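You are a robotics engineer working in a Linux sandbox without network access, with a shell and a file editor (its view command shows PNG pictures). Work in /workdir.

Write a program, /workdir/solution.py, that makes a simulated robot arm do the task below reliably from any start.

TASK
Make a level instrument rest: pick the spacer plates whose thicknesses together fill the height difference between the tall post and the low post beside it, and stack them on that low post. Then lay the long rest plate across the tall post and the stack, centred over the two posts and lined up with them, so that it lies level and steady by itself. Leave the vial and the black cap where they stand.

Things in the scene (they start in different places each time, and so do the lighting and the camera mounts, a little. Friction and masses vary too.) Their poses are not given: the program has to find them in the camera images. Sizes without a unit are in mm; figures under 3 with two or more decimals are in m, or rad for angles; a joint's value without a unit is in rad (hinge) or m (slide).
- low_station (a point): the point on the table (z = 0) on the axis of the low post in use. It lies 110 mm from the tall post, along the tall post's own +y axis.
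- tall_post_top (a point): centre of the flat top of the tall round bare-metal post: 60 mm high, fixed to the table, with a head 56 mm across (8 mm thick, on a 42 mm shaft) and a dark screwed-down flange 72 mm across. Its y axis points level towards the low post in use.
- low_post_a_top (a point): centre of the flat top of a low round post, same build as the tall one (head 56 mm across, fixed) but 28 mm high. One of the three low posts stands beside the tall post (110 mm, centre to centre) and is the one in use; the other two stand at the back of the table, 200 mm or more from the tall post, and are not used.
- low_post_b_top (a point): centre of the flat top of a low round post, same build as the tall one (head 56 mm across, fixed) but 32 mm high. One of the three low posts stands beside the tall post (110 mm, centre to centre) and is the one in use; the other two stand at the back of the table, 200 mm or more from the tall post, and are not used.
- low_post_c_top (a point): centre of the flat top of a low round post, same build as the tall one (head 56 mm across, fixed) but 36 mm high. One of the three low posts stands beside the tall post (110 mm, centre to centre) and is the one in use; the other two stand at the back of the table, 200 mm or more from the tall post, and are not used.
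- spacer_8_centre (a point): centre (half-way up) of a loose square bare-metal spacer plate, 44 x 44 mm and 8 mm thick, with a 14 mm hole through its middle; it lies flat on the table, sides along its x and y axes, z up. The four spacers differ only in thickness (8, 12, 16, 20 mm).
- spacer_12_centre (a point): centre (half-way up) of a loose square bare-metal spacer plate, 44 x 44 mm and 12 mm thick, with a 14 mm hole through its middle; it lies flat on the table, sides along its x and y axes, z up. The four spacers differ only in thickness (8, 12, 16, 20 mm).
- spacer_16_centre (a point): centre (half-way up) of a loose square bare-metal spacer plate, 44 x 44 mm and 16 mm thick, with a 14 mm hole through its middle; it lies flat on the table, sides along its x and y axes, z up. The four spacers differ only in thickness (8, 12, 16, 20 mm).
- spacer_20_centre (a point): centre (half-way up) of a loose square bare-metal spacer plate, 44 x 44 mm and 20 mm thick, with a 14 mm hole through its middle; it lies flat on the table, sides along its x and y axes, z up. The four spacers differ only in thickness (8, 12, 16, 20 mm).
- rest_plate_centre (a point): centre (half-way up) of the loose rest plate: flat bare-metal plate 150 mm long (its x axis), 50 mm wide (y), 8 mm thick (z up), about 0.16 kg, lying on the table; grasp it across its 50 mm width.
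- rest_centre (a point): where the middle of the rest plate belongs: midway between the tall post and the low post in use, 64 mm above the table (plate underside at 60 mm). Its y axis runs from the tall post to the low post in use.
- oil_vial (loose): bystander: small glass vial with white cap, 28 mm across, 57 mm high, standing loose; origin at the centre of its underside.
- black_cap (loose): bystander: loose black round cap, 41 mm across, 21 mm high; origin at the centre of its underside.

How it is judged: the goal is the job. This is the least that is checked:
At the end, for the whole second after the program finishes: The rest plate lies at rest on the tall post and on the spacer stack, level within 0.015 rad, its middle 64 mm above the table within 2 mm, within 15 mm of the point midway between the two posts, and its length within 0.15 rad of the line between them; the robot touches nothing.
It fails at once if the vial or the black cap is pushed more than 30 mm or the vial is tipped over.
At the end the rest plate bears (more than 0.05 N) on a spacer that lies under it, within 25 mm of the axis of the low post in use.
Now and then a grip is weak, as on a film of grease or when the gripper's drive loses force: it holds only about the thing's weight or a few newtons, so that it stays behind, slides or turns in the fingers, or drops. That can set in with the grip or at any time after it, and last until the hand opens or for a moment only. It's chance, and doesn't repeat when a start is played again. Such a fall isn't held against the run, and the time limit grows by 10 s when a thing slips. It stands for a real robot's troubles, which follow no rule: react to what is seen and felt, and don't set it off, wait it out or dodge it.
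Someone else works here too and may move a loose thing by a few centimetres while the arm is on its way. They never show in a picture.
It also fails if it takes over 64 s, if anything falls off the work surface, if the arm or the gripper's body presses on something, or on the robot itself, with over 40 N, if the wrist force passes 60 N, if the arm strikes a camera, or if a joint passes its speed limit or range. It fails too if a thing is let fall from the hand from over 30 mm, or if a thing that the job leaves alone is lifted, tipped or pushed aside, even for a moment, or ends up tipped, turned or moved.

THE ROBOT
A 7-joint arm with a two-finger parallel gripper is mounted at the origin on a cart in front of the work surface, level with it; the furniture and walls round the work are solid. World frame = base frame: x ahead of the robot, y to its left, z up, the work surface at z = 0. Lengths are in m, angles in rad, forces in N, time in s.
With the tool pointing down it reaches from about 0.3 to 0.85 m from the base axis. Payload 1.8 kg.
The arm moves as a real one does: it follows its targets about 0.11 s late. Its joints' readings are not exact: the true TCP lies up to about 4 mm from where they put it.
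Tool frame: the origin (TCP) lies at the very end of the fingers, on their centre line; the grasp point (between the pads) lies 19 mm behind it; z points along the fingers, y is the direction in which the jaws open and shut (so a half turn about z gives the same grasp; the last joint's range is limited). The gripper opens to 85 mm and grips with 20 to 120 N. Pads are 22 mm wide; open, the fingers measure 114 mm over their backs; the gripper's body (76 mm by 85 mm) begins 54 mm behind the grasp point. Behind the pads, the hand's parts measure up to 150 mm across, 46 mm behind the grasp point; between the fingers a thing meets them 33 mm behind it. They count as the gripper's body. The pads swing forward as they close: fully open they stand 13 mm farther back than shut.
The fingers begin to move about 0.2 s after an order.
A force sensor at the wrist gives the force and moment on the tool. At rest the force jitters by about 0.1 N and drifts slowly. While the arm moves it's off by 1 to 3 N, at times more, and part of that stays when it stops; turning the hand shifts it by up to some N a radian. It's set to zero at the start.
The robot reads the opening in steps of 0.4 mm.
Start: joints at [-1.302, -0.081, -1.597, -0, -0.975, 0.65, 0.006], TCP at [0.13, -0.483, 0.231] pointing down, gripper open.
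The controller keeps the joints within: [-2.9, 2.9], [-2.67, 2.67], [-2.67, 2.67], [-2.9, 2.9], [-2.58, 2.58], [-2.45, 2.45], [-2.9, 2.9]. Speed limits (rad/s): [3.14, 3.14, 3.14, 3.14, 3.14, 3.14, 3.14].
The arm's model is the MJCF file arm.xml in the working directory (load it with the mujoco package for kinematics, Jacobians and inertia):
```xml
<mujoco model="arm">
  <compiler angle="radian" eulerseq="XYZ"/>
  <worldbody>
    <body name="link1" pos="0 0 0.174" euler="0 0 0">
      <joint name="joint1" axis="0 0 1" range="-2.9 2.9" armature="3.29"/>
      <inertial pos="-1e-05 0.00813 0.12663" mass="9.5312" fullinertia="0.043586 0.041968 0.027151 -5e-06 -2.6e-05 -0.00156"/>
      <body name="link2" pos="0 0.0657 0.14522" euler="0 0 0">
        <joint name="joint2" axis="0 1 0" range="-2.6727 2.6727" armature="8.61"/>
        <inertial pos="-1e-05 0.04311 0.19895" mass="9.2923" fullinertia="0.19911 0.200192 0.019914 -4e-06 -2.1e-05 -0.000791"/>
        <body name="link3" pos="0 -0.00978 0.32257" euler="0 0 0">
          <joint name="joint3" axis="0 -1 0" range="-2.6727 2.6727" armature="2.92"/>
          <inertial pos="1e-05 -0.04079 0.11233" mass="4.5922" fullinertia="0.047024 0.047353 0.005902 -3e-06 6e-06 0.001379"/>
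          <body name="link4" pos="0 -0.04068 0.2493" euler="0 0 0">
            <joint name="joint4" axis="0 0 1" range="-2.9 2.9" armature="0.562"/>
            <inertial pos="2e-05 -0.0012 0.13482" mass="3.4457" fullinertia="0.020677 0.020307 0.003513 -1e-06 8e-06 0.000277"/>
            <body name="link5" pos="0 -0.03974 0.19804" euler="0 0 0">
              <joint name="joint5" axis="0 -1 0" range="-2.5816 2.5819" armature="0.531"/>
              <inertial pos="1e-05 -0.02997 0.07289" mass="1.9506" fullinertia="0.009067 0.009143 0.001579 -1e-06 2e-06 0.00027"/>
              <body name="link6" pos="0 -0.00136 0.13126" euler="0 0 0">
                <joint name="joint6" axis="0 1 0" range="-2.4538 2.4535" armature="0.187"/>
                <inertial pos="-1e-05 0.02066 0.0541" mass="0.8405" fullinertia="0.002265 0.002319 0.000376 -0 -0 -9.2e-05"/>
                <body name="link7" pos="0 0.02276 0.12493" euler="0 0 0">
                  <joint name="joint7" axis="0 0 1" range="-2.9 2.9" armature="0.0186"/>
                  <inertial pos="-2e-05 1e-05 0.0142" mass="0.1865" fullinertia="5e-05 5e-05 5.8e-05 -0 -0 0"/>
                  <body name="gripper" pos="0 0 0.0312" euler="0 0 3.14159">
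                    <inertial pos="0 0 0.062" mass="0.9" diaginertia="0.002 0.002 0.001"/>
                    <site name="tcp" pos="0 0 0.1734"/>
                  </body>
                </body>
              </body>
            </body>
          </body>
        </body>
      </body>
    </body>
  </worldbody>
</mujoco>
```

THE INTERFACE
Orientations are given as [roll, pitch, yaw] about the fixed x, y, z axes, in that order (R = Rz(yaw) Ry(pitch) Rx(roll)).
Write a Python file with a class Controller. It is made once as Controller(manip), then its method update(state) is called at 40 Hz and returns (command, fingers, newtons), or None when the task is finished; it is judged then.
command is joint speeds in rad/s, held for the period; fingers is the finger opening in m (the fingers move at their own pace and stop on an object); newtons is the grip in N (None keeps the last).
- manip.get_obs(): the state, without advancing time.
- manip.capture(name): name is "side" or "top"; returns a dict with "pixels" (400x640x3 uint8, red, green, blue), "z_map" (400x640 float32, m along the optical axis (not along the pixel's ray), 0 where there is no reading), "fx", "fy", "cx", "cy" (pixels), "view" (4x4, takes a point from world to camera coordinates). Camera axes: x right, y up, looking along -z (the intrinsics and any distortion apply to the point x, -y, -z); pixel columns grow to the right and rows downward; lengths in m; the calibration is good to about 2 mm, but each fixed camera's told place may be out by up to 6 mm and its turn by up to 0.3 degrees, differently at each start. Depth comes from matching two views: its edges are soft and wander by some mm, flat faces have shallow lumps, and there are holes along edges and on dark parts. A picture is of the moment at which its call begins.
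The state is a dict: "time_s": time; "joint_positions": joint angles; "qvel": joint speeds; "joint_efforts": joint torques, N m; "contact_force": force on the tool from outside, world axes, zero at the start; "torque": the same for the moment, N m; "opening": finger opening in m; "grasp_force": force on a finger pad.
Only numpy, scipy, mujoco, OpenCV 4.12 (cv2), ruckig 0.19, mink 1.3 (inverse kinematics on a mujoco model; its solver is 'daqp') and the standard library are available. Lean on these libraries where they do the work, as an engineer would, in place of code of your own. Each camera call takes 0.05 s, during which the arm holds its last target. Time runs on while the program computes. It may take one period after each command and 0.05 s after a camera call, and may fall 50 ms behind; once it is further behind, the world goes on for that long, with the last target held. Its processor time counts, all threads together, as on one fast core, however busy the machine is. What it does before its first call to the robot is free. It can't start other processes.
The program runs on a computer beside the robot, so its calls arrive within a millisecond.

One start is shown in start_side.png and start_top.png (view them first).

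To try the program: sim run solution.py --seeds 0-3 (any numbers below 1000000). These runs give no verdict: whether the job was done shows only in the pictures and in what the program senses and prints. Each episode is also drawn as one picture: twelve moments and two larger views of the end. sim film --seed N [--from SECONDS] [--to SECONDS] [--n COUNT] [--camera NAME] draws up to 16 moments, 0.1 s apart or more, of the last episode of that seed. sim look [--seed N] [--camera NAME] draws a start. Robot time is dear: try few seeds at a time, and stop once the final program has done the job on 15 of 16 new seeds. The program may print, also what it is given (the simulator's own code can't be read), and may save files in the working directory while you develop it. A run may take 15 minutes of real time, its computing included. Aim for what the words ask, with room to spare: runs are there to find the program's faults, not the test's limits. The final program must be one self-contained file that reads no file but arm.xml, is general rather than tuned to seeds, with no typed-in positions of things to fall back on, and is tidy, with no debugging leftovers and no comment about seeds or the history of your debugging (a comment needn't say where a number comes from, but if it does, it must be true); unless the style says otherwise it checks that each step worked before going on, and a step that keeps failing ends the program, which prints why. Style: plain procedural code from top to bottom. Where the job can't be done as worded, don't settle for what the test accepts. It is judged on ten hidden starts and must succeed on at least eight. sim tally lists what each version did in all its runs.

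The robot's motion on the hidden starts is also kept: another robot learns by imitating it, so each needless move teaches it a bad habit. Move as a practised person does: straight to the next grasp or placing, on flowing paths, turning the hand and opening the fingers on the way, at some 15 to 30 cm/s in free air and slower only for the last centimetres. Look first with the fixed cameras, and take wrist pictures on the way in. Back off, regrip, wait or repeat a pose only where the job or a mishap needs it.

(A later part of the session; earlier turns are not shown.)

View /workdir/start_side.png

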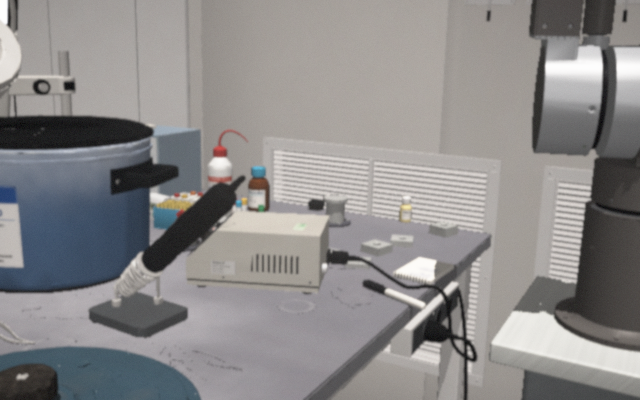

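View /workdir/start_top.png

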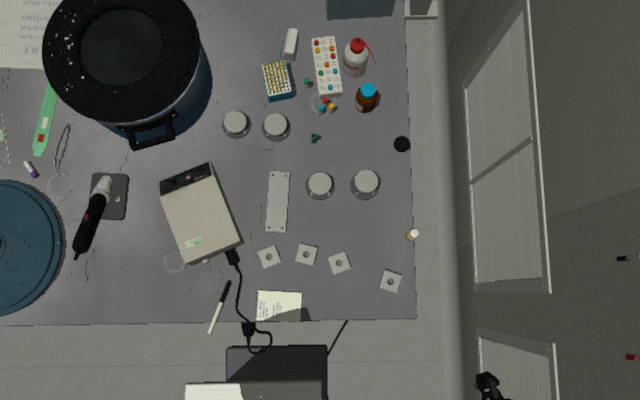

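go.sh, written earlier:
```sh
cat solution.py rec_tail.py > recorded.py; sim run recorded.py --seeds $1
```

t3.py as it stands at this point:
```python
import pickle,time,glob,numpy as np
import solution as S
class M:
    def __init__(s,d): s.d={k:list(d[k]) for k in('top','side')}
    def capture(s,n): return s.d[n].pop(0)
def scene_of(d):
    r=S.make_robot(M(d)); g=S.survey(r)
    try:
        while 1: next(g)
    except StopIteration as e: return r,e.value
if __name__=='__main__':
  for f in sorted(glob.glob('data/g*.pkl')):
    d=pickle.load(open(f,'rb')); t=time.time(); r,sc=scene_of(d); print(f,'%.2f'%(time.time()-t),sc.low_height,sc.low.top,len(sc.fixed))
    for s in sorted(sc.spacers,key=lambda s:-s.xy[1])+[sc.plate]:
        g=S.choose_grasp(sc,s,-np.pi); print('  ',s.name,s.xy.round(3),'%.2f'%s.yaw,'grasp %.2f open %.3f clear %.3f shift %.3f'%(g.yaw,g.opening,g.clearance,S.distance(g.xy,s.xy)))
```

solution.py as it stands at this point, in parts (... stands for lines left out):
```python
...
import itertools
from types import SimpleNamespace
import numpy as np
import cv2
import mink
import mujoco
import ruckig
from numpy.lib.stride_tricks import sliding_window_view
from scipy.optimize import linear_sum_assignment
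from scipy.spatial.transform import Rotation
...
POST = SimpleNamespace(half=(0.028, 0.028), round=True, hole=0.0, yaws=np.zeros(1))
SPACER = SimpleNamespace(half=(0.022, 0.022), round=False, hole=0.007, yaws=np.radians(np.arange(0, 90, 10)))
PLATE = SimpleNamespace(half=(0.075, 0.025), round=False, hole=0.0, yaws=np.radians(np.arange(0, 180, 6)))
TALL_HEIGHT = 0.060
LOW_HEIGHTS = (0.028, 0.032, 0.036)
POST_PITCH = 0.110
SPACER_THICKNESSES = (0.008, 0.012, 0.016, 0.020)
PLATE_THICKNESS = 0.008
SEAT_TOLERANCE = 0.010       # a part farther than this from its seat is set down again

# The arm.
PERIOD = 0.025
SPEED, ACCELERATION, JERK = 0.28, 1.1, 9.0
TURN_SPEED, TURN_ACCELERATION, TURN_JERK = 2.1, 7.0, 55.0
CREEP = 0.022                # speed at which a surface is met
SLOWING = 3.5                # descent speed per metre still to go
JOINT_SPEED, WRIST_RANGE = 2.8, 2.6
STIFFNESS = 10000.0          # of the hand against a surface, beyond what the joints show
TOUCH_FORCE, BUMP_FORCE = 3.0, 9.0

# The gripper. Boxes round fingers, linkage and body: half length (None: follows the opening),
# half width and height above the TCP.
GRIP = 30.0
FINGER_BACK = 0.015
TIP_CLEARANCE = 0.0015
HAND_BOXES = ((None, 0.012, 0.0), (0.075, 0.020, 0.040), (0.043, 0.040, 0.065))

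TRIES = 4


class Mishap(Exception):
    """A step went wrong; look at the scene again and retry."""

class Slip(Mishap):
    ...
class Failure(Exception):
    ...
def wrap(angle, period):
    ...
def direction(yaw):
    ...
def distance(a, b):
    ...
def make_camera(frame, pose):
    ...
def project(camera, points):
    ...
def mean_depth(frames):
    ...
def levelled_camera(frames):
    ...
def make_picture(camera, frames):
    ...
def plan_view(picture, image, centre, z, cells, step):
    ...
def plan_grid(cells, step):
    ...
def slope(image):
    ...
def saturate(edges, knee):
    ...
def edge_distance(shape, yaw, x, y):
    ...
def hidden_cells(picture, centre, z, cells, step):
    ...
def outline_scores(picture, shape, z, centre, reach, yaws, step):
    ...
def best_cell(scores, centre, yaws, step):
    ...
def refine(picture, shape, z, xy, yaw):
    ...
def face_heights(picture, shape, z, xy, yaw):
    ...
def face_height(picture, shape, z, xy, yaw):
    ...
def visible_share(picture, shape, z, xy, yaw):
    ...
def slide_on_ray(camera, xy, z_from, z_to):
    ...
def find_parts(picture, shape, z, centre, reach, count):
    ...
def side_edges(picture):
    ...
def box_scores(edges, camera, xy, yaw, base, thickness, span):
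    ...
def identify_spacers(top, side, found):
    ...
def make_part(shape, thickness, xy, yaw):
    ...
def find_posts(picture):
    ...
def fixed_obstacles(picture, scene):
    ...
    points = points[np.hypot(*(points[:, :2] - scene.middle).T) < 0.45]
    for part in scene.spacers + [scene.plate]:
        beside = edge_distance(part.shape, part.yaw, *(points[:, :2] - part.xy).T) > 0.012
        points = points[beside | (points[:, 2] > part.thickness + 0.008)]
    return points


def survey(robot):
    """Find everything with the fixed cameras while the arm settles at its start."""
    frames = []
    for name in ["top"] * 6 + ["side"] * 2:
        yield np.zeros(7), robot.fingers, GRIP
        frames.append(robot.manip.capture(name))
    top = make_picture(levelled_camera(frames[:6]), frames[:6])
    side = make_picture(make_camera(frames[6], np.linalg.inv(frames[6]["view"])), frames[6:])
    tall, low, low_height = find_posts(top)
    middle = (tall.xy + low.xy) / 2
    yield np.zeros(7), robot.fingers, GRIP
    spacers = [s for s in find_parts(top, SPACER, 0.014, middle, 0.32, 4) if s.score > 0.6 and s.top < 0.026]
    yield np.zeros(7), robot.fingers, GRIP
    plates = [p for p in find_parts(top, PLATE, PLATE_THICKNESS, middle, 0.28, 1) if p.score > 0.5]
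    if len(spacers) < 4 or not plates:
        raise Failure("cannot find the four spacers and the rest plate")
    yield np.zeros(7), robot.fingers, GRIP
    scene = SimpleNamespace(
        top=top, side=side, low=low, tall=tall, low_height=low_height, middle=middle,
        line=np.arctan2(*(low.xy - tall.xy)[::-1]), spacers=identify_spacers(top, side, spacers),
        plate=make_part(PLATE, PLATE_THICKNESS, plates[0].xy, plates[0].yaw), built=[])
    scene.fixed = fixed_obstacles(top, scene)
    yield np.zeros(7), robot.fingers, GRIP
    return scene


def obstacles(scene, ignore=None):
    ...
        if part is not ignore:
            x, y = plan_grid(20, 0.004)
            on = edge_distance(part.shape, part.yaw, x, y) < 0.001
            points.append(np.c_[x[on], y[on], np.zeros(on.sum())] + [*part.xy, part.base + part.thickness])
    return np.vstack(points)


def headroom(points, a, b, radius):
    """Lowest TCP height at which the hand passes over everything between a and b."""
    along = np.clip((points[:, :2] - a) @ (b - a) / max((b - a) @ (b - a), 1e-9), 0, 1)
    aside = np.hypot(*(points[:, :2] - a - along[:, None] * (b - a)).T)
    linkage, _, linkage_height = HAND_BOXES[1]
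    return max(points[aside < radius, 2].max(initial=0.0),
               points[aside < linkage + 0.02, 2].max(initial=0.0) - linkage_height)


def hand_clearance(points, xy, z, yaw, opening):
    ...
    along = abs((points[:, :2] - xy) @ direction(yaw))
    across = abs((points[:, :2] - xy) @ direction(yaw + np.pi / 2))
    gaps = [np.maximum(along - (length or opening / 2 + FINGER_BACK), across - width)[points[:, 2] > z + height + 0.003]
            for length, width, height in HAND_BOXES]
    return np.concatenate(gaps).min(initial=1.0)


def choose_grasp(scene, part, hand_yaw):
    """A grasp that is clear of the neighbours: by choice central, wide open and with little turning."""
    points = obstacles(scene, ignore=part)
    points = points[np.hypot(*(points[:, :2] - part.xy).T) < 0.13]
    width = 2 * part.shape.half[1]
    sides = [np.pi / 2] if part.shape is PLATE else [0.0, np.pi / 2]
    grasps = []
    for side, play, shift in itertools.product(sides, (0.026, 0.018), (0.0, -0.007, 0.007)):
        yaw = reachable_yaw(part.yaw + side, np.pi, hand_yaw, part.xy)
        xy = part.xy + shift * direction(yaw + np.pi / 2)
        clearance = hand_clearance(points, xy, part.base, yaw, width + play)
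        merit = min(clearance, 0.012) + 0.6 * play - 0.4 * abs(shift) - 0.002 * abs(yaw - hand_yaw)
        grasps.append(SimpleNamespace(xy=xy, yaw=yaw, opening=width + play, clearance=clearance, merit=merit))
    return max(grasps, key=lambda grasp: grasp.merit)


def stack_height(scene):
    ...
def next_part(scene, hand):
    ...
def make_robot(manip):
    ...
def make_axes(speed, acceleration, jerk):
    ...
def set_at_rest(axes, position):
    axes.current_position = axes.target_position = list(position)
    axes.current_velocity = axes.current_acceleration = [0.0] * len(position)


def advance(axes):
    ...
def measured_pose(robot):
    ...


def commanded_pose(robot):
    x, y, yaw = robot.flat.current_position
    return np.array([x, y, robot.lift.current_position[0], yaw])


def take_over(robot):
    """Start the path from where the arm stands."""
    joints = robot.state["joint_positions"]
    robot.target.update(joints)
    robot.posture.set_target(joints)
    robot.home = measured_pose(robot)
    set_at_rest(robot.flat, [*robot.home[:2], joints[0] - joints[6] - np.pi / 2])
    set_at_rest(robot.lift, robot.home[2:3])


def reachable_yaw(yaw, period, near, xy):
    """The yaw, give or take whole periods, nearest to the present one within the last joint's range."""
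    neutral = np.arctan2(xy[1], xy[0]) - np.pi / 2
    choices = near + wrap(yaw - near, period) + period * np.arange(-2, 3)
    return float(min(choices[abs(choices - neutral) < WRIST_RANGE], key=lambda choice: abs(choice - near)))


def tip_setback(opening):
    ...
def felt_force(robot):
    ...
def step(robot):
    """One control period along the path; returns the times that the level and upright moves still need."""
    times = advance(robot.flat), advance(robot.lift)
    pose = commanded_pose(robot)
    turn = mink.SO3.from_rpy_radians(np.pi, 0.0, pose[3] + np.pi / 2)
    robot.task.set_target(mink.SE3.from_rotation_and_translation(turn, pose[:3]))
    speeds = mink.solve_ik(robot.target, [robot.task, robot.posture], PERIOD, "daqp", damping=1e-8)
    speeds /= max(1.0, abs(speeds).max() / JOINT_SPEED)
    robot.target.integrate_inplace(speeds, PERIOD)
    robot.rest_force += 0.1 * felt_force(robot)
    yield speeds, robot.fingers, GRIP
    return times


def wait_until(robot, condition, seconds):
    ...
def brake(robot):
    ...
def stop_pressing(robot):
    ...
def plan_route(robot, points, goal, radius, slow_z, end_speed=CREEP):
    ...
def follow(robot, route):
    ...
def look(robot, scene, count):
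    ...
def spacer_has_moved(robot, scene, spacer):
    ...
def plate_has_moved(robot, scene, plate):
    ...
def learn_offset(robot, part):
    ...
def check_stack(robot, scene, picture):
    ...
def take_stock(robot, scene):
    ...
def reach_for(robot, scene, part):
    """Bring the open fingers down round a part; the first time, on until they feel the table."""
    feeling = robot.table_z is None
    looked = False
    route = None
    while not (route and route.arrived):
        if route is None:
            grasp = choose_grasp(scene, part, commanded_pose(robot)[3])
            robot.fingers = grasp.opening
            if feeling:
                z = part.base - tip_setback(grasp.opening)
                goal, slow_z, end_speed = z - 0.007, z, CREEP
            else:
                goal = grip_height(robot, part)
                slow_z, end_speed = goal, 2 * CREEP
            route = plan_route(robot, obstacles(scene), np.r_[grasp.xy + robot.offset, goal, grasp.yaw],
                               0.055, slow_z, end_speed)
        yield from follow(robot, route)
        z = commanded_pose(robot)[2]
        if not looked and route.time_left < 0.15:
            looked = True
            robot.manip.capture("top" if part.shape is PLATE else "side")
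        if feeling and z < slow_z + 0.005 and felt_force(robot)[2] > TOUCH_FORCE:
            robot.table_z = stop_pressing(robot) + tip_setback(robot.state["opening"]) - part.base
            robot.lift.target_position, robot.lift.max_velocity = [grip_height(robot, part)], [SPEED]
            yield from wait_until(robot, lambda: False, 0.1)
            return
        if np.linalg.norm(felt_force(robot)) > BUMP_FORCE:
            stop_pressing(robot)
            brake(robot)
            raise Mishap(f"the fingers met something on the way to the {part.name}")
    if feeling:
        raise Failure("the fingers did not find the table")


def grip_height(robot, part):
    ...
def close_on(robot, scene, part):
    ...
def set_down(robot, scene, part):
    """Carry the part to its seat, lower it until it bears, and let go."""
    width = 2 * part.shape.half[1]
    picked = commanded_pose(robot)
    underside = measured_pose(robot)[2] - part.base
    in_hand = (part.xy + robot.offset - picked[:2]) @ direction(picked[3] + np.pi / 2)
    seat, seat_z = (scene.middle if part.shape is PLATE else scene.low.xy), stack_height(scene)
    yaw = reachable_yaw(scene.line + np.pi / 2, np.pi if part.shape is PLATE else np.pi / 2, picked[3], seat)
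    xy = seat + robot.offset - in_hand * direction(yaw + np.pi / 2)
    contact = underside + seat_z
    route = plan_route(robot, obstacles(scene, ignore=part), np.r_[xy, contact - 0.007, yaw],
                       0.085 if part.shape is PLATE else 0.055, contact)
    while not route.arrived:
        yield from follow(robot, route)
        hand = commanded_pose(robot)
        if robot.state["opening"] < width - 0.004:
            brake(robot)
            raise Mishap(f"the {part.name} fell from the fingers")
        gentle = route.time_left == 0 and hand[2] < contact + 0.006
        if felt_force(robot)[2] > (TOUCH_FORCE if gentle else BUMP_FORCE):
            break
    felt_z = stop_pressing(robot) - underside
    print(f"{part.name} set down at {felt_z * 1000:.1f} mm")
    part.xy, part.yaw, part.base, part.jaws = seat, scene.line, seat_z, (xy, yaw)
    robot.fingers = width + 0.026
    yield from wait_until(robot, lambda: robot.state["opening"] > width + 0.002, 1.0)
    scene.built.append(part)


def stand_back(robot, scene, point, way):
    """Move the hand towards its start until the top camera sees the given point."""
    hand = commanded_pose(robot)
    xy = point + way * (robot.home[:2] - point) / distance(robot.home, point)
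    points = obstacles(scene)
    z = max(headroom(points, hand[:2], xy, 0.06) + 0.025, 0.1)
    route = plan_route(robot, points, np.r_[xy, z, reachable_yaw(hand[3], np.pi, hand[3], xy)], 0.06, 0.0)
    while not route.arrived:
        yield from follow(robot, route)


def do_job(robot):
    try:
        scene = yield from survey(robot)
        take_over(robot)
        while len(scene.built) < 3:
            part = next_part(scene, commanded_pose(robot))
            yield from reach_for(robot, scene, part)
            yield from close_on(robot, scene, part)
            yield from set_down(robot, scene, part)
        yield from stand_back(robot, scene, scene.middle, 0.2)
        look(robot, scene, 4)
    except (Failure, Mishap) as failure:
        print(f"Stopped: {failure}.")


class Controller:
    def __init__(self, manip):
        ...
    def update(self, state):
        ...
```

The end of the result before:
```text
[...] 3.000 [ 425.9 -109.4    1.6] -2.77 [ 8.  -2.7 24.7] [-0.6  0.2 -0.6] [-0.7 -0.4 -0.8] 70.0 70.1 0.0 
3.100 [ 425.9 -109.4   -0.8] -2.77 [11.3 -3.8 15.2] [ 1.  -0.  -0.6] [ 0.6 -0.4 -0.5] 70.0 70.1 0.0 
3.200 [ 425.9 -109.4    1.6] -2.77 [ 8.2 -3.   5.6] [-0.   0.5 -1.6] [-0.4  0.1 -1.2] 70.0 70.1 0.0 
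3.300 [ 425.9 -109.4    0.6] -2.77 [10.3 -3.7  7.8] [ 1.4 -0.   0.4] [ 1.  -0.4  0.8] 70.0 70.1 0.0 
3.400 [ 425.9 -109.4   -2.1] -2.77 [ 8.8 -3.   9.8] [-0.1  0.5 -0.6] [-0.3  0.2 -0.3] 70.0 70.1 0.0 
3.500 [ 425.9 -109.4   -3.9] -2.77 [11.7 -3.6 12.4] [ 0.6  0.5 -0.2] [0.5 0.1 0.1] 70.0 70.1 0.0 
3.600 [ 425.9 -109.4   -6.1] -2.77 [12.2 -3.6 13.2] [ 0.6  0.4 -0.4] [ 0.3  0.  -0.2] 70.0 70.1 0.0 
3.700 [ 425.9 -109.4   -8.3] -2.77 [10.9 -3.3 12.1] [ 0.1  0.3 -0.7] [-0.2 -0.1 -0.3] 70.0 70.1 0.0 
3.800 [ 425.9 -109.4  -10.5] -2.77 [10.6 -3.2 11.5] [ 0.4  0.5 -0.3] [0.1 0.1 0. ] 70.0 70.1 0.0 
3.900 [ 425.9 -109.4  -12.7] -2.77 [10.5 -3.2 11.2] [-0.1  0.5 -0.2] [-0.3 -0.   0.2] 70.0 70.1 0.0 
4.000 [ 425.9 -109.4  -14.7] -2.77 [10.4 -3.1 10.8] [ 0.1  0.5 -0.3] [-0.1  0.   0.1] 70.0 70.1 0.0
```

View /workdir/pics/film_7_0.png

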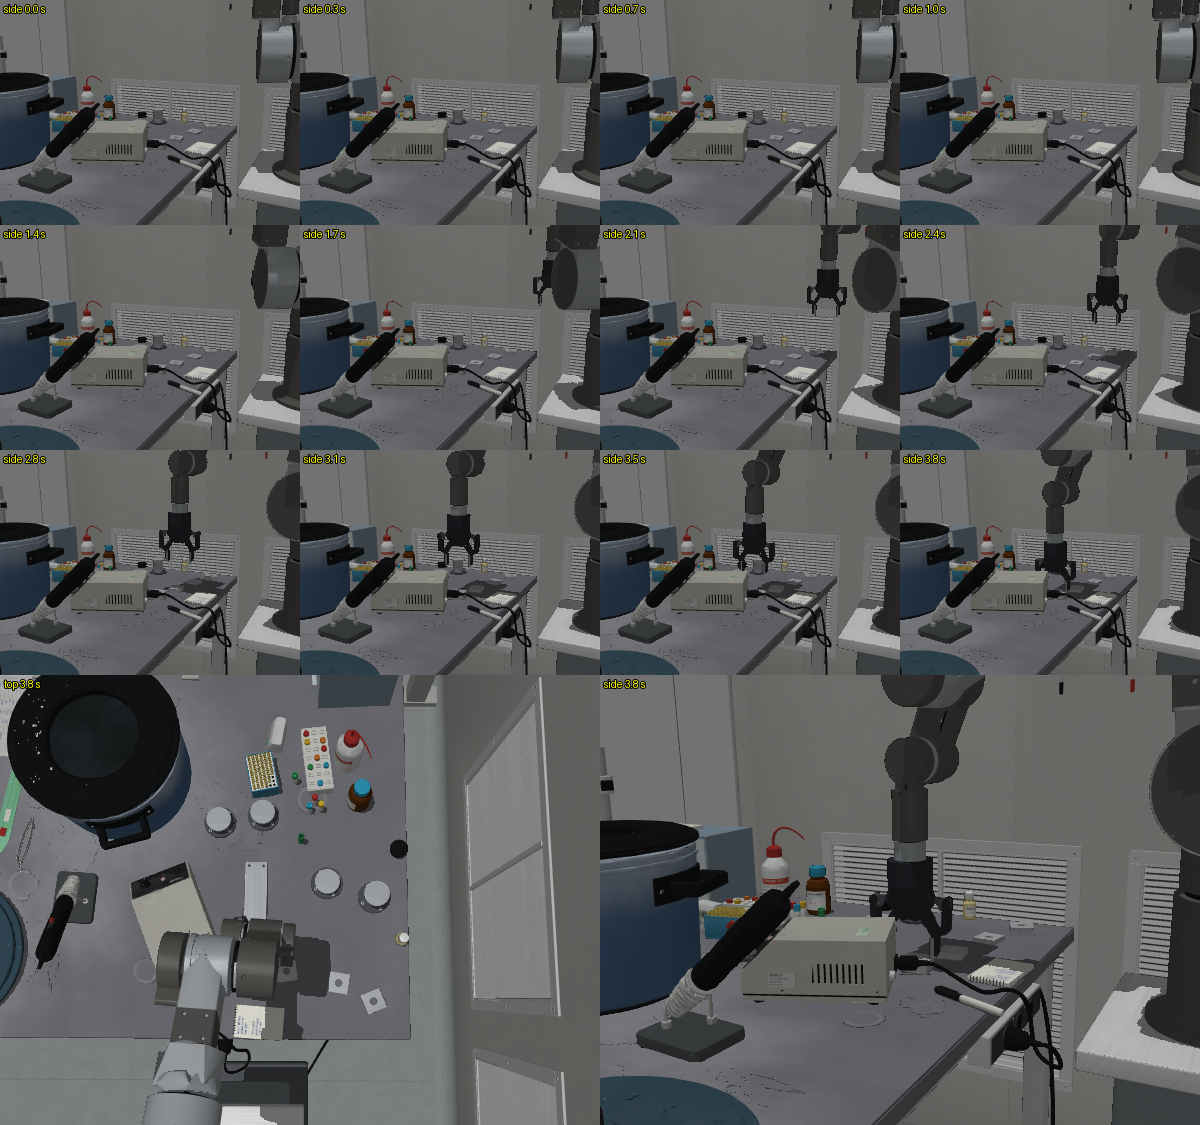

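```bash
cd /workdir; sim film --seed 0 --from 3.5 --to 3.81 --n 4 --camera side
```

```text
picture: /workdir/pics/part_0_0.png
```

View /workdir/pics/part_0_0.png

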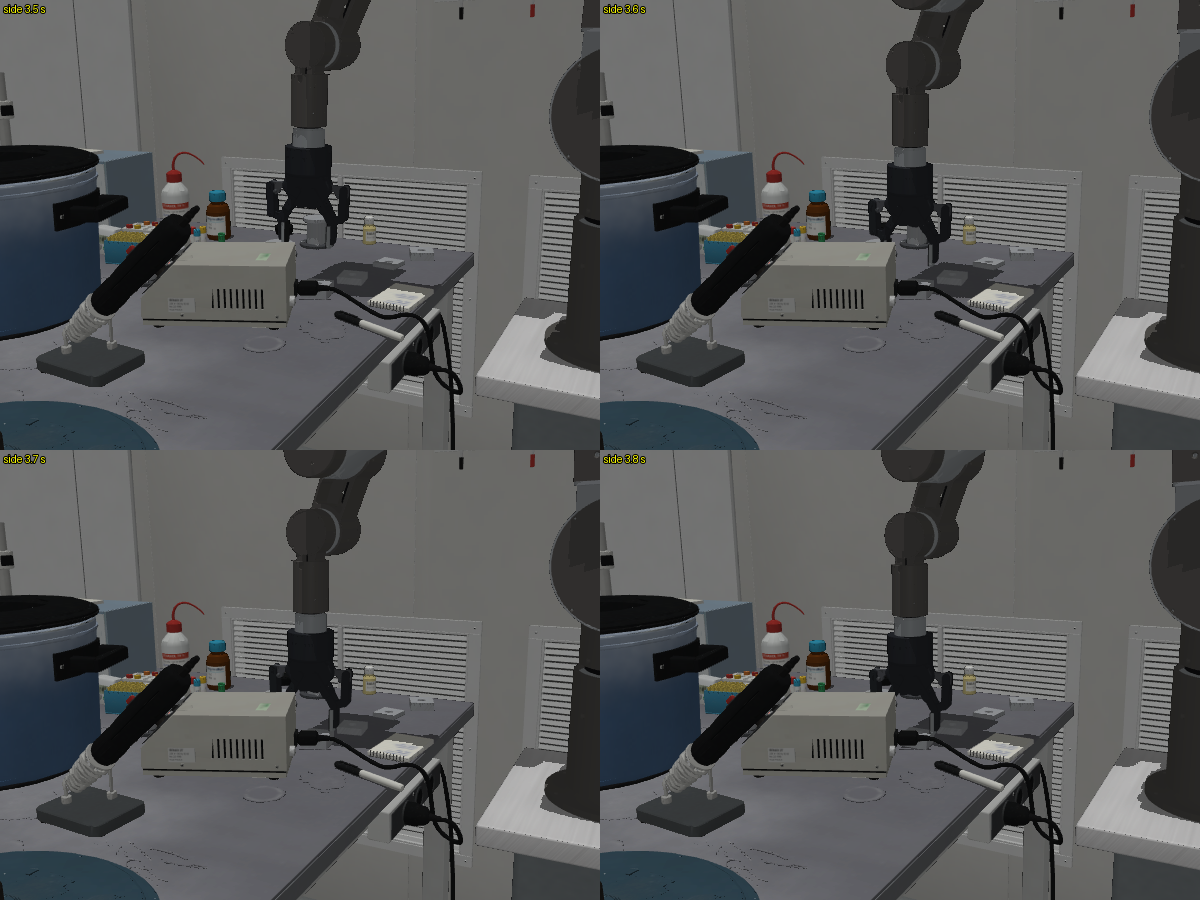

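```bash
cd /workdir; python - <<'E'
s=open('solution.py').read()
def rep(a,b):
    global s
    assert s.count(a)==1,(s.count(a),a); s=s.replace(a,b)
def between(a,b,new):
    global s
    i=s.index(a); j=s.index(b,i); s=s[:i]+new+s[j:]
rep('''PERIOD = 0.025
''','''PERIOD = 0.025
START_JOINTS = np.array([-1.302, -0.081, -1.597, 0.0, -0.975, 0.65, 0.006])
''')
rep('''CREEP = 0.022                # speed at which a surface is met
SLOWING = 3.5                # descent speed per metre still to go
''','''CAREFUL = 0.045              # speed where the hand might meet something
CREEP = 0.022                # speed where it is meant to
''')
between('def take_over','def reachable_yaw','''def start_path(robot):
    """Start from the arm's own joint targets; until it first moves it sags a little below them."""
    robot.target.update(START_JOINTS)
    robot.posture.set_target(START_JOINTS)
    robot.home = robot.target.get_transform_frame_to_world("tcp", "site").translation()
    set_at_rest(robot.flat, [*robot.home[:2], START_JOINTS[0] - START_JOINTS[6] - np.pi / 2])
    set_at_rest(robot.lift, robot.home[2:])


''')
rep("take_over(robot)","start_path(robot)")
between('def survey','    top = make_picture(lev','''def survey(robot):
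    """Find everything with the fixed cameras."""
    frames = [robot.manip.capture(name) for name in ["top"] * 6 + ["side"] * 2]
''')
s=s.replace("    yield np.zeros(7), robot.fingers, GRIP\n","")
rep("scene = yield from survey(robot)","scene = survey(robot)")
rep("(0.026, 0.018)","(0.030, 0.020)")
rep('''    axes.current_position = axes.target_position = list(position)
''','''    axes.control_interface = ruckig.ControlInterface.Position
    axes.current_position = axes.target_position = list(position)
    axes.target_velocity = [0.0] * len(position)
''')
between('def brake','def look(','''def steer_height(robot, z, speed=SPEED):
    """Head for height z, going down no faster than speed, and stop there."""
    lift = robot.lift
    sinking = max(-lift.current_velocity[0], 0.0)
    far = lift.current_position[0] - z > sinking * (1.3 * np.sqrt(sinking / JERK) + PERIOD) + 0.001
    lift.control_interface = ruckig.ControlInterface.Velocity if far else ruckig.ControlInterface.Position
    lift.target_position, lift.target_velocity = [z], [-speed if far else 0.0]


def brake(robot):
    """Let the hand come to rest about where its speed carries it."""
    flat, lift = robot.flat, robot.lift
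    flat.target_position = list(np.add(flat.current_position, np.multiply(flat.current_velocity, 0.17)))
    steer_height(robot, lift.current_position[0] + 0.17 * lift.current_velocity[0])


def stop_pressing(robot):
    """Take the target back to where the lagging hand is; returns the height at which it met the surface."""
    z = measured_pose(robot)[2]
    set_at_rest(robot.lift, [z])
    return z + felt_force(robot)[2] / STIFFNESS


def plan_route(robot, points, goal, radius, careful_z=-np.inf, creep_z=-np.inf):
    """An arch to the goal pose that clears the obstacles. The descent is slow below careful_z and creep_z."""
    start = commanded_pose(robot)
    here, there = start[:2] - robot.offset, goal[:2] - robot.offset
    route = SimpleNamespace(goal=goal, careful_z=careful_z, creep_z=creep_z, time_left=np.inf,
                            leave=-np.inf, entry=start[2], cruise=start[2], underway=False, arrived=False)
    if distance(here, there) > 0.004 or abs(goal[3] - start[3]) > 0.1:
        around = headroom(points, here, here, radius + 0.01)
        route.entry = max(headroom(points, there, there, radius + 0.01), goal[2])
        route.cruise = max(headroom(points, here, there, radius) + 0.02, around + 0.005, route.entry, LOWEST_CRUISE)
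        if start[2] < around + 0.005:
            route.leave = min(max(around - 0.015, start[2] + 0.006), route.cruise - 0.005)
    return route


def follow(robot, route):
    """One period on a route: the rise, the level move and the descent overlap."""
    x, y, z, _ = commanded_pose(robot)
    if not route.underway and z >= route.leave:
        route.underway = True
        way = np.abs(route.goal[:2] - [x, y]) + 1e-6
        robot.flat.max_velocity = [SPEED * way.max() / np.hypot(*way)] * 2 + [TURN_SPEED]
        robot.flat.target_position = list(route.goal[[0, 1, 3]])
    drop = max(z - route.entry, 0.0)
    descending = route.time_left < 0.12 + min(0.15, 15 * drop) + drop / SPEED
    glide = max((drop + 0.01) / (route.time_left + 0.01), CAREFUL)
    speed = min(SPEED, glide, CAREFUL + 3.5 * max(z - route.careful_z, 0), CREEP + 3.5 * max(z - route.creep_z, 0))
    steer_height(robot, route.goal[2] if descending else route.cruise, speed)
    flat_time = yield from step(robot)
    if route.underway:
        route.time_left = flat_time
    route.arrived = route.time_left == 0 and abs(commanded_pose(robot)[2] - route.goal[2]) < 0.0003


''')
rep('''returns the times that the level and upright moves still need."""
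    times = advance(robot.flat), advance(robot.lift)
''','''returns the time that the level move still needs."""
    time_left = advance(robot.flat)
    advance(robot.lift)
''')
rep("    return times\n","    return time_left\n")
rep("JOINT_SPEED, WRIST","LOWEST_CRUISE = 0.06\nJOINT_SPEED, WRIST")
between("            if feeling:\n                z =","        yield from follow(robot, route)\n        z =",'''            tips = (robot.table_z or 0.0) - tip_setback(grasp.opening)
            goal = tips + part.base - 0.007 if feeling else grip_height(robot, part)
            route = plan_route(robot, obstacles(scene), np.r_[grasp.xy + robot.offset, goal, grasp.yaw], 0.055,
                               tips + part.base + part.thickness + 0.005, tips + part.base + 0.005 if feeling else -np.inf)
''')
rep("z < slow_z + 0.005","z < route.creep_z")
rep("robot.lift.target_position, robot.lift.max_velocity = [grip_height(robot, part)], [SPEED]","steer_height(robot, grip_height(robot, part))")
rep("0.085 if part.shape is PLATE else 0.055, contact)","0.085 if part.shape is PLATE else 0.055, contact + 0.010, contact + 0.004)")
rep("xy)], 0.06, 0.0)","xy)], 0.06)")
open('solution.py','w').write(s)
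E
sed -i 's/^    r=S.make_robot(M(d)); g=S.survey(r)/    r=S.make_robot(M(d)); return r,S.survey(r)/' t3.py
cat > mock.py <<'E'
import pickle,sys,numpy as np,cv2, solution as S
from collections import deque
def plot(log,fn='v.png'):
    t=np.array([l['time_s'] for l in log]); m=np.array([l['m'] for l in log]); p=np.array([l['p'] for l in log])
    v=np.gradient(m,t,axis=0); W=1800; im=np.full((1000,W,3),255,np.uint8)
    def ln(y,lo,hi,r,c):
        cv2.polylines(im,[np.c_[t/t[-1]*(W-1),r*250+245-(np.clip(y,lo,hi)-lo)/(hi-lo)*240].astype(np.int32)],0,c,1,cv2.LINE_AA)
    for k in range(int(t[-1])+1): x=int(k/t[-1]*W); cv2.line(im,(x,0),(x,1000),(225,)*3); cv2.putText(im,str(k),(x,12),0,.45,(0,0,0))
    ln(m[:,2],-.01,.15,0,(0,0,0)); ln(t*0,-.01,.15,0,(200,)*3); ln(np.array([l['opening'] for l in log]),-.01,.15,0,(0,150,0))
    ln(np.hypot(v[:,0],v[:,1]),-.3,.35,1,(255,0,0)); ln(v[:,2],-.3,.35,1,(0,0,255)); ln(np.linalg.norm(v[:,:3],axis=1),-.3,.35,1,(0,0,0))
    if 'felt' in log[0]:
        for k,c in enumerate([(255,0,0),(0,160,0),(0,0,255)]): ln(np.array([l['felt'][k] for l in log]),-10,20,2,c)
        ln(np.array([l['grasp_force'] for l in log]),-20,40,2,(0,0,0))
    for i in range(len(m)-1):
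        for a,b,o in((0,2,0),(1,2,800)):
            f=lambda q:(int(o+(q[a]+(-.25 if a==0 else .5))*1600),int(990-q[b]*1600)); cv2.line(im,f(m[i]),f(m[i+1]),(0,0,0))
    cv2.imwrite(fn,im)
if __name__=='__main__':
    d=pickle.load(open('data/g%s.pkl'%sys.argv[1],'rb'))
    class M:
        k=0
        def capture(s,n): s.k+=1; return d[n][s.k%len(d[n])]
    c=S.Controller(M()); r=c.robot; tq=S.START_JOINTS.copy(); q=tq.copy(); dq=deque([tq.copy()]*2); op=.085; fq=deque([.085]*8); log=[]; F=0; gf=0; held=None
    for i in range(2000):
        st=dict(time_s=i*.025,joint_positions=q.copy(),contact_force=np.array([0,0,F]),opening=op,grasp_force=gf)
        o=c.update(st)
        if o is None: break
        sc=c.job.gi_frame.f_locals['scene']; part=c.job.gi_frame.f_locals.get('part'); m=S.measured_pose(r)
        log.append(dict(st,m=m,p=S.commanded_pose(r),v=o[0],felt=S.felt_force(r)))
        tq=tq+o[0]*.025; dq.append(tq); q=q+(dq.popleft()-q)*.33; fq.append(o[1]); op+=np.clip(fq.popleft()-op,-.0038,.0038)
        w=2*part.shape.half[1]; gf=30. if op<=w else 0.; op=max(op,w)
        if gf and held is None: held=m[2]-S.stack_height(sc)*0,S.stack_height(sc)
        if not gf: held=None
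        F=max(0,-(m[2]+S.tip_setback(op)))*7000
        if held and S.distance(m,sc.middle)<.07: F=max(0,held[0]+held[1]-m[2])*7000
    print(i*.025,np.abs([l['v'] for l in log]).max(0), log[-1]['joint_positions']); plot(log)
E
python mock.py 2
```

View /workdir/v.png

```text
Stopped: the fingers did not find the table.
3.0500000000000003 [7.13284747e-01 4.78103474e-01 4.91310567e-01 6.35829153e-06
 3.09044180e-01 3.00100583e-01 7.66691817e-01] [-6.83226947e-02  6.02913388e-02 -1.95685233e+00  1.52003158e-06
 -7.90294301e-01  3.34154915e-01  1.35412199e+00]
```

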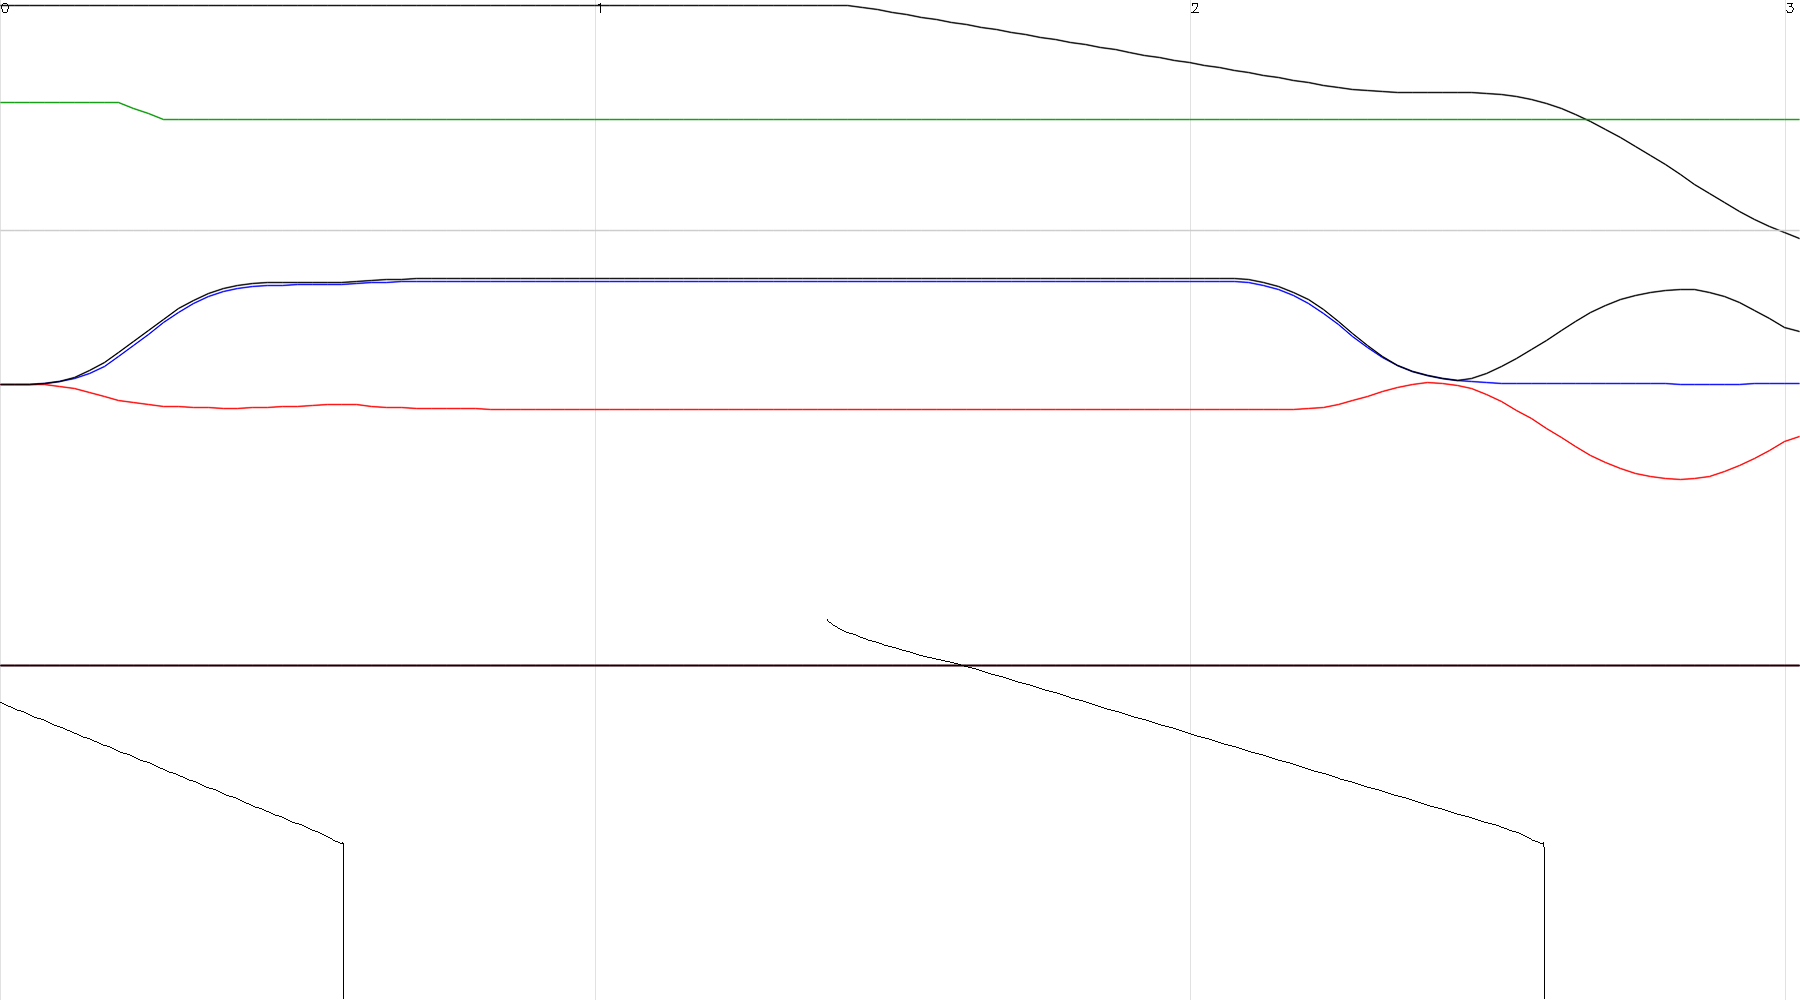

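```bash
cd /workdir; cat > ed.py <<'E'
s=open('solution.py').read()
def rep(a,b):
    global s
    assert s.count(a)==1,(s.count(a),a); s=s.replace(a,b)
def between(a,b,new):
    global s
    i=s.index(a); j=s.index(b,i); s=s[:i]+new+s[j:]
def save(): open('solution.py','w').write(s)
E
python - <<'E'
from ed import *
between('# The gripper.','TRIES','''# The gripper.
GRIP = 30.0
FINGER_BACK = 0.015
TIP_CLEARANCE = 0.0015
LINKAGE_BOX, BODY_BOX = (0.075, 0.020, 0.040), (0.043, 0.040, 0.065)

''')
between('def headroom','def choose_grasp','''def hand_boxes(opening, part=None):
    """Boxes round the hand and what it holds: half length along the jaws, half width, height above the TCP."""
    boxes = [(opening / 2 + FINGER_BACK, 0.012, 0.0), LINKAGE_BOX, BODY_BOX]
    return boxes + [(part.shape.half[1], part.shape.half[0], 0.0)] if part else boxes


def box_gaps(points, xy, yaw, boxes):
    """For each box, the sideways gap to each point and the TCP height at which it would rest on it."""
    along = abs((points[:, :2] - xy) @ direction(yaw))
    across = abs((points[:, :2] - xy) @ direction(yaw + np.pi / 2))
    return (np.array([np.maximum(along - length, across - width) for length, width, _ in boxes]),
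            np.array([points[:, 2] - height for _, _, height in boxes]))


def headroom(points, start, goal, boxes):
    """Lowest safe TCP height at every centimetre of the straight way between two hand poses."""
    points = points[np.hypot(*(points[:, :2] - (start[:2] + goal[:2]) / 2).T) < distance(start, goal) / 2 + 0.1]
    count = int(max(distance(start, goal) / 0.01, abs(goal[3] - start[3]) / 0.15)) + 2
    heights = []
    for pose in np.linspace(start, goal, count):
        gaps, rests = box_gaps(points, pose[:2], pose[3], boxes)
        heights.append(rests[gaps < 0.010].max(initial=0.0))
    return np.array(heights)


''')
rep("        clearance = hand_clearance(points, xy, part.base, yaw, width + play)\n","""        gaps, rests = box_gaps(points, xy, yaw, hand_boxes(width + play))
        clearance = gaps[rests > part.base + 0.003].min(initial=1.0)
""")
between('def steer_height','def brake','''def steer_height(robot, z, speed=SPEED):
    """Head for height z, going down no faster than speed, and stop there."""
    lift = robot.lift
    above = lift.current_position[0] - z
    lift.target_position, lift.target_velocity = [z], [0.0]
    lift.control_interface = ruckig.ControlInterface.Position
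    if above > 0.005:
        lift.target_velocity = [-min(speed, CAREFUL + SLOWING * max(height_ahead(robot) - z, 0))]
        lift.control_interface = ruckig.ControlInterface.Velocity


def height_ahead(robot):
    """Height a moment from now; a change of speed takes about that long."""
    return robot.lift.current_position[0] + 0.1 * robot.lift.current_velocity[0]


''')
rep("LOWEST_CRUISE = 0.06\n","SLOWING = 3.5                # descent speed gained per metre above a slow stretch\nLOWEST_CRUISE = 0.06\n")
between('def plan_route','    flat_time = yield','''def plan_route(robot, points, goal, boxes, careful_z=-np.inf, creep_z=-np.inf, hover=0.0):
    """An arch over the obstacles to the goal pose, whose level move ends hover above those at the goal.

    The descent is slow below careful_z and slower still below creep_z.
    """
    start = commanded_pose(robot)
    route = SimpleNamespace(goal=goal, careful_z=careful_z, creep_z=creep_z, time_left=0.0,
                            leave=-np.inf, entry=start[2], cruise=start[2], underway=False, arrived=False)
    if distance(start, goal) > 0.003 or abs(goal[3] - start[3]) > 0.1:
        heights = headroom(points + [*robot.offset, 0], start, goal, boxes)
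        route.time_left = np.inf
        route.entry = max(heights[-4:].max() + hover, goal[2])
        route.cruise = max(heights.max() + 0.02, route.entry, LOWEST_CRUISE)
        if start[2] < heights.max() + 0.005:
            route.leave = min(max(heights[:4].max() - 0.015, start[2] + 0.006), route.cruise - 0.005)
    return route


def descent_speed(route, z):
    careful = CAREFUL + SLOWING * np.maximum(z - route.careful_z, 0)
    return np.minimum(np.minimum(careful, CREEP + SLOWING * np.maximum(z - route.creep_z, 0)), SPEED)


def follow(robot, route):
    """One period on a route: the rise, the level move and the descent overlap."""
    x, y, z, _ = commanded_pose(robot)
    if not route.underway and z >= route.leave:
        route.underway = True
        way = np.abs(route.goal[:2] - [x, y]) + 1e-6
        robot.flat.max_velocity = [SPEED * way.max() / np.hypot(*way)] * 2 + [TURN_SPEED]
        robot.flat.target_position = list(route.goal[[0, 1, 3]])
    drop = max(z - route.entry, 0.0)
    drop_time = drop * np.mean(1 / descent_speed(route, np.linspace(route.entry, z, 8)))
    descending = route.time_left < 0.15 + min(drop_time, 0.45)
    speed = descent_speed(route, height_ahead(robot))
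    if not descending:
        speed = min(speed, (drop + 0.02) / (route.time_left + 0.01))
    steer_height(robot, route.goal[2] if descending else route.cruise, speed)
''')
between("            route = plan_route(robot, obstacles(scene), np.r_[grasp","        yield from follow(robot, route)\n        z =",'''            route = plan_route(robot, obstacles(scene), np.r_[grasp.xy + robot.offset, goal, grasp.yaw],
                               hand_boxes(grasp.opening), tips + part.base + part.thickness + 0.002,
                               tips + part.base + 0.005 if feeling else -np.inf, hover=0.02)
''')
rep("0.085 if part.shape is PLATE else 0.055, contact + 0.010, contact + 0.004)","hand_boxes(width, part), contact + 0.008, contact + 0.003, hover=0.005)")
between("    points = obstacles(scene)\n    z = max(","    while not route.arrived:\n        yield from follow(robot, route)\n\n\ndef do_job",'''    goal = np.r_[xy, 0.1, reachable_yaw(hand[3], np.pi, hand[3], xy)]
    route = plan_route(robot, obstacles(scene), goal, hand_boxes(robot.fingers))
    goal[2] = route.cruise
''')
save()
E
python mock.py 2
```

View /workdir/v.png

```text
20 mm spacer set down at 27.2 mm
12 mm spacer set down at 47.2 mm
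rest plate set down at 59.2 mm
15.600000000000001 [7.13284731e-01 7.54096892e-01 8.89058112e-01 1.16146847e-05
 2.64130092e-01 4.01505050e-01 2.11046388e+00] [-6.50242993e-01  1.69396135e-01 -1.61383263e+00 -9.73976386e-07
 -8.29277650e-01  5.29086379e-01 -1.91821263e+00]
```

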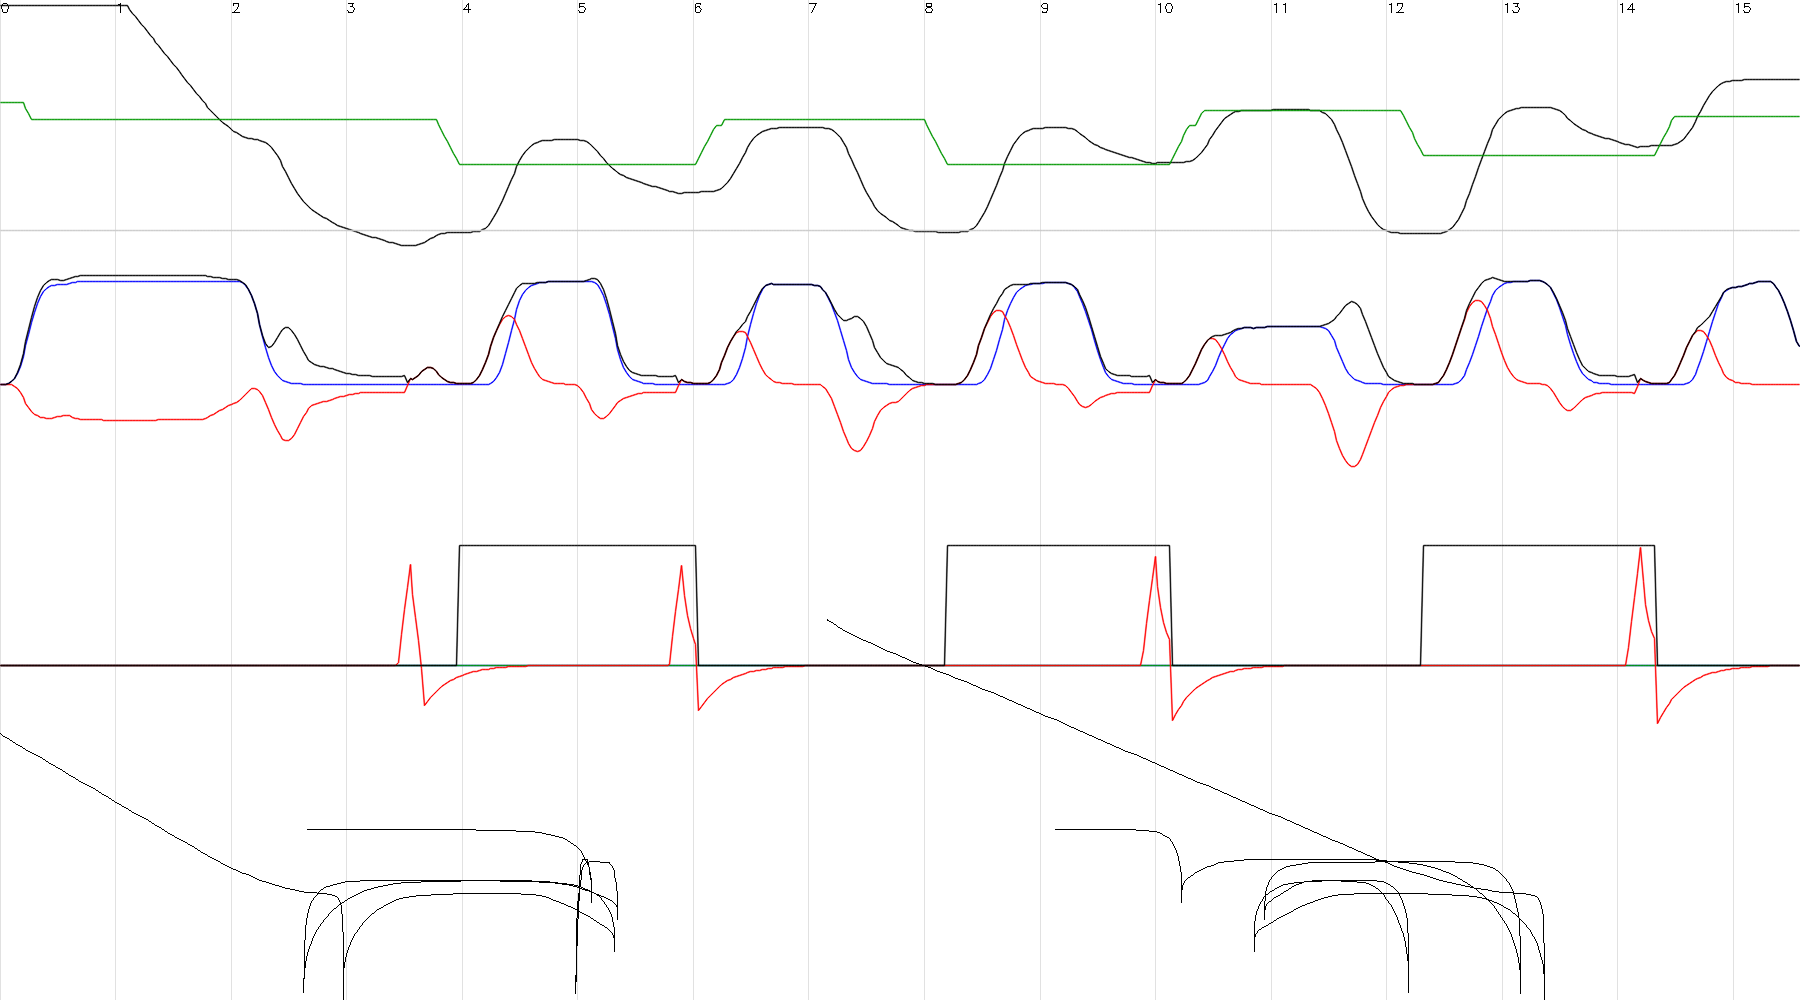

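```bash
cd /workdir; python - <<'E'
from ed import *
rep("(drop + 0.02) / (route.time_left + 0.01)","drop / (route.time_left + 0.2)")
rep("points + [*robot.offset, 0]","points + [*robot.offset, robot.table_z or 0.0]")
rep("hover=0.005","hover=0.008")
save()
E
python mock.py 1 && sh go.sh 0-1
```

```text
20 mm spacer set down at 31.0 mm
8 mm spacer set down at 51.3 mm
rest plate set down at 59.2 mm
14.425 [6.93711621e-01 7.38390146e-01 7.76989555e-01 1.39961930e-05
 3.69855783e-01 3.91616843e-01 1.88843693e+00] [-6.53138064e-01  5.85019986e-02 -1.72822824e+00  2.08630930e-07
 -8.65454626e-01  4.89407997e-01  6.50609895e-01]
seed 0: ran (18.02 s, 0.23 s of it while the program computed)
  peaks (forces smoothed over 0.04 s; joint_speed as a share of its limit): {'wrist_N': 11.97, 'joint_speed': 0.67}
  printed:
    20 mm spacer set down at 28.6 mm
    12 mm spacer set down at 49.4 mm
    rest plate set down at 60.9 mm
    REC rec/1497520.pkl offset [0. 0.] table_z 0.0024036220577189427
seed 1: ran (13.7 s, 0.23 s of it while the program computed)
  peaks (forces smoothed over 0.04 s; joint_speed as a share of its limit): {'wrist_N': 13.77, 'joint_speed': 0.59}
  printed:
    20 mm spacer set down at 33.1 mm
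    8 mm spacer set down at 52.6 mm
    Stopped: the rest plate fell from the fingers.
    REC rec/1547560.pkl offset [0. 0.] table_z 0.0018987621727303223
seed 0 drawn, picture: /workdir/pics/film_9_0.png
seed 1 drawn, picture: /workdir/pics/film_9_1.png
2 run
```

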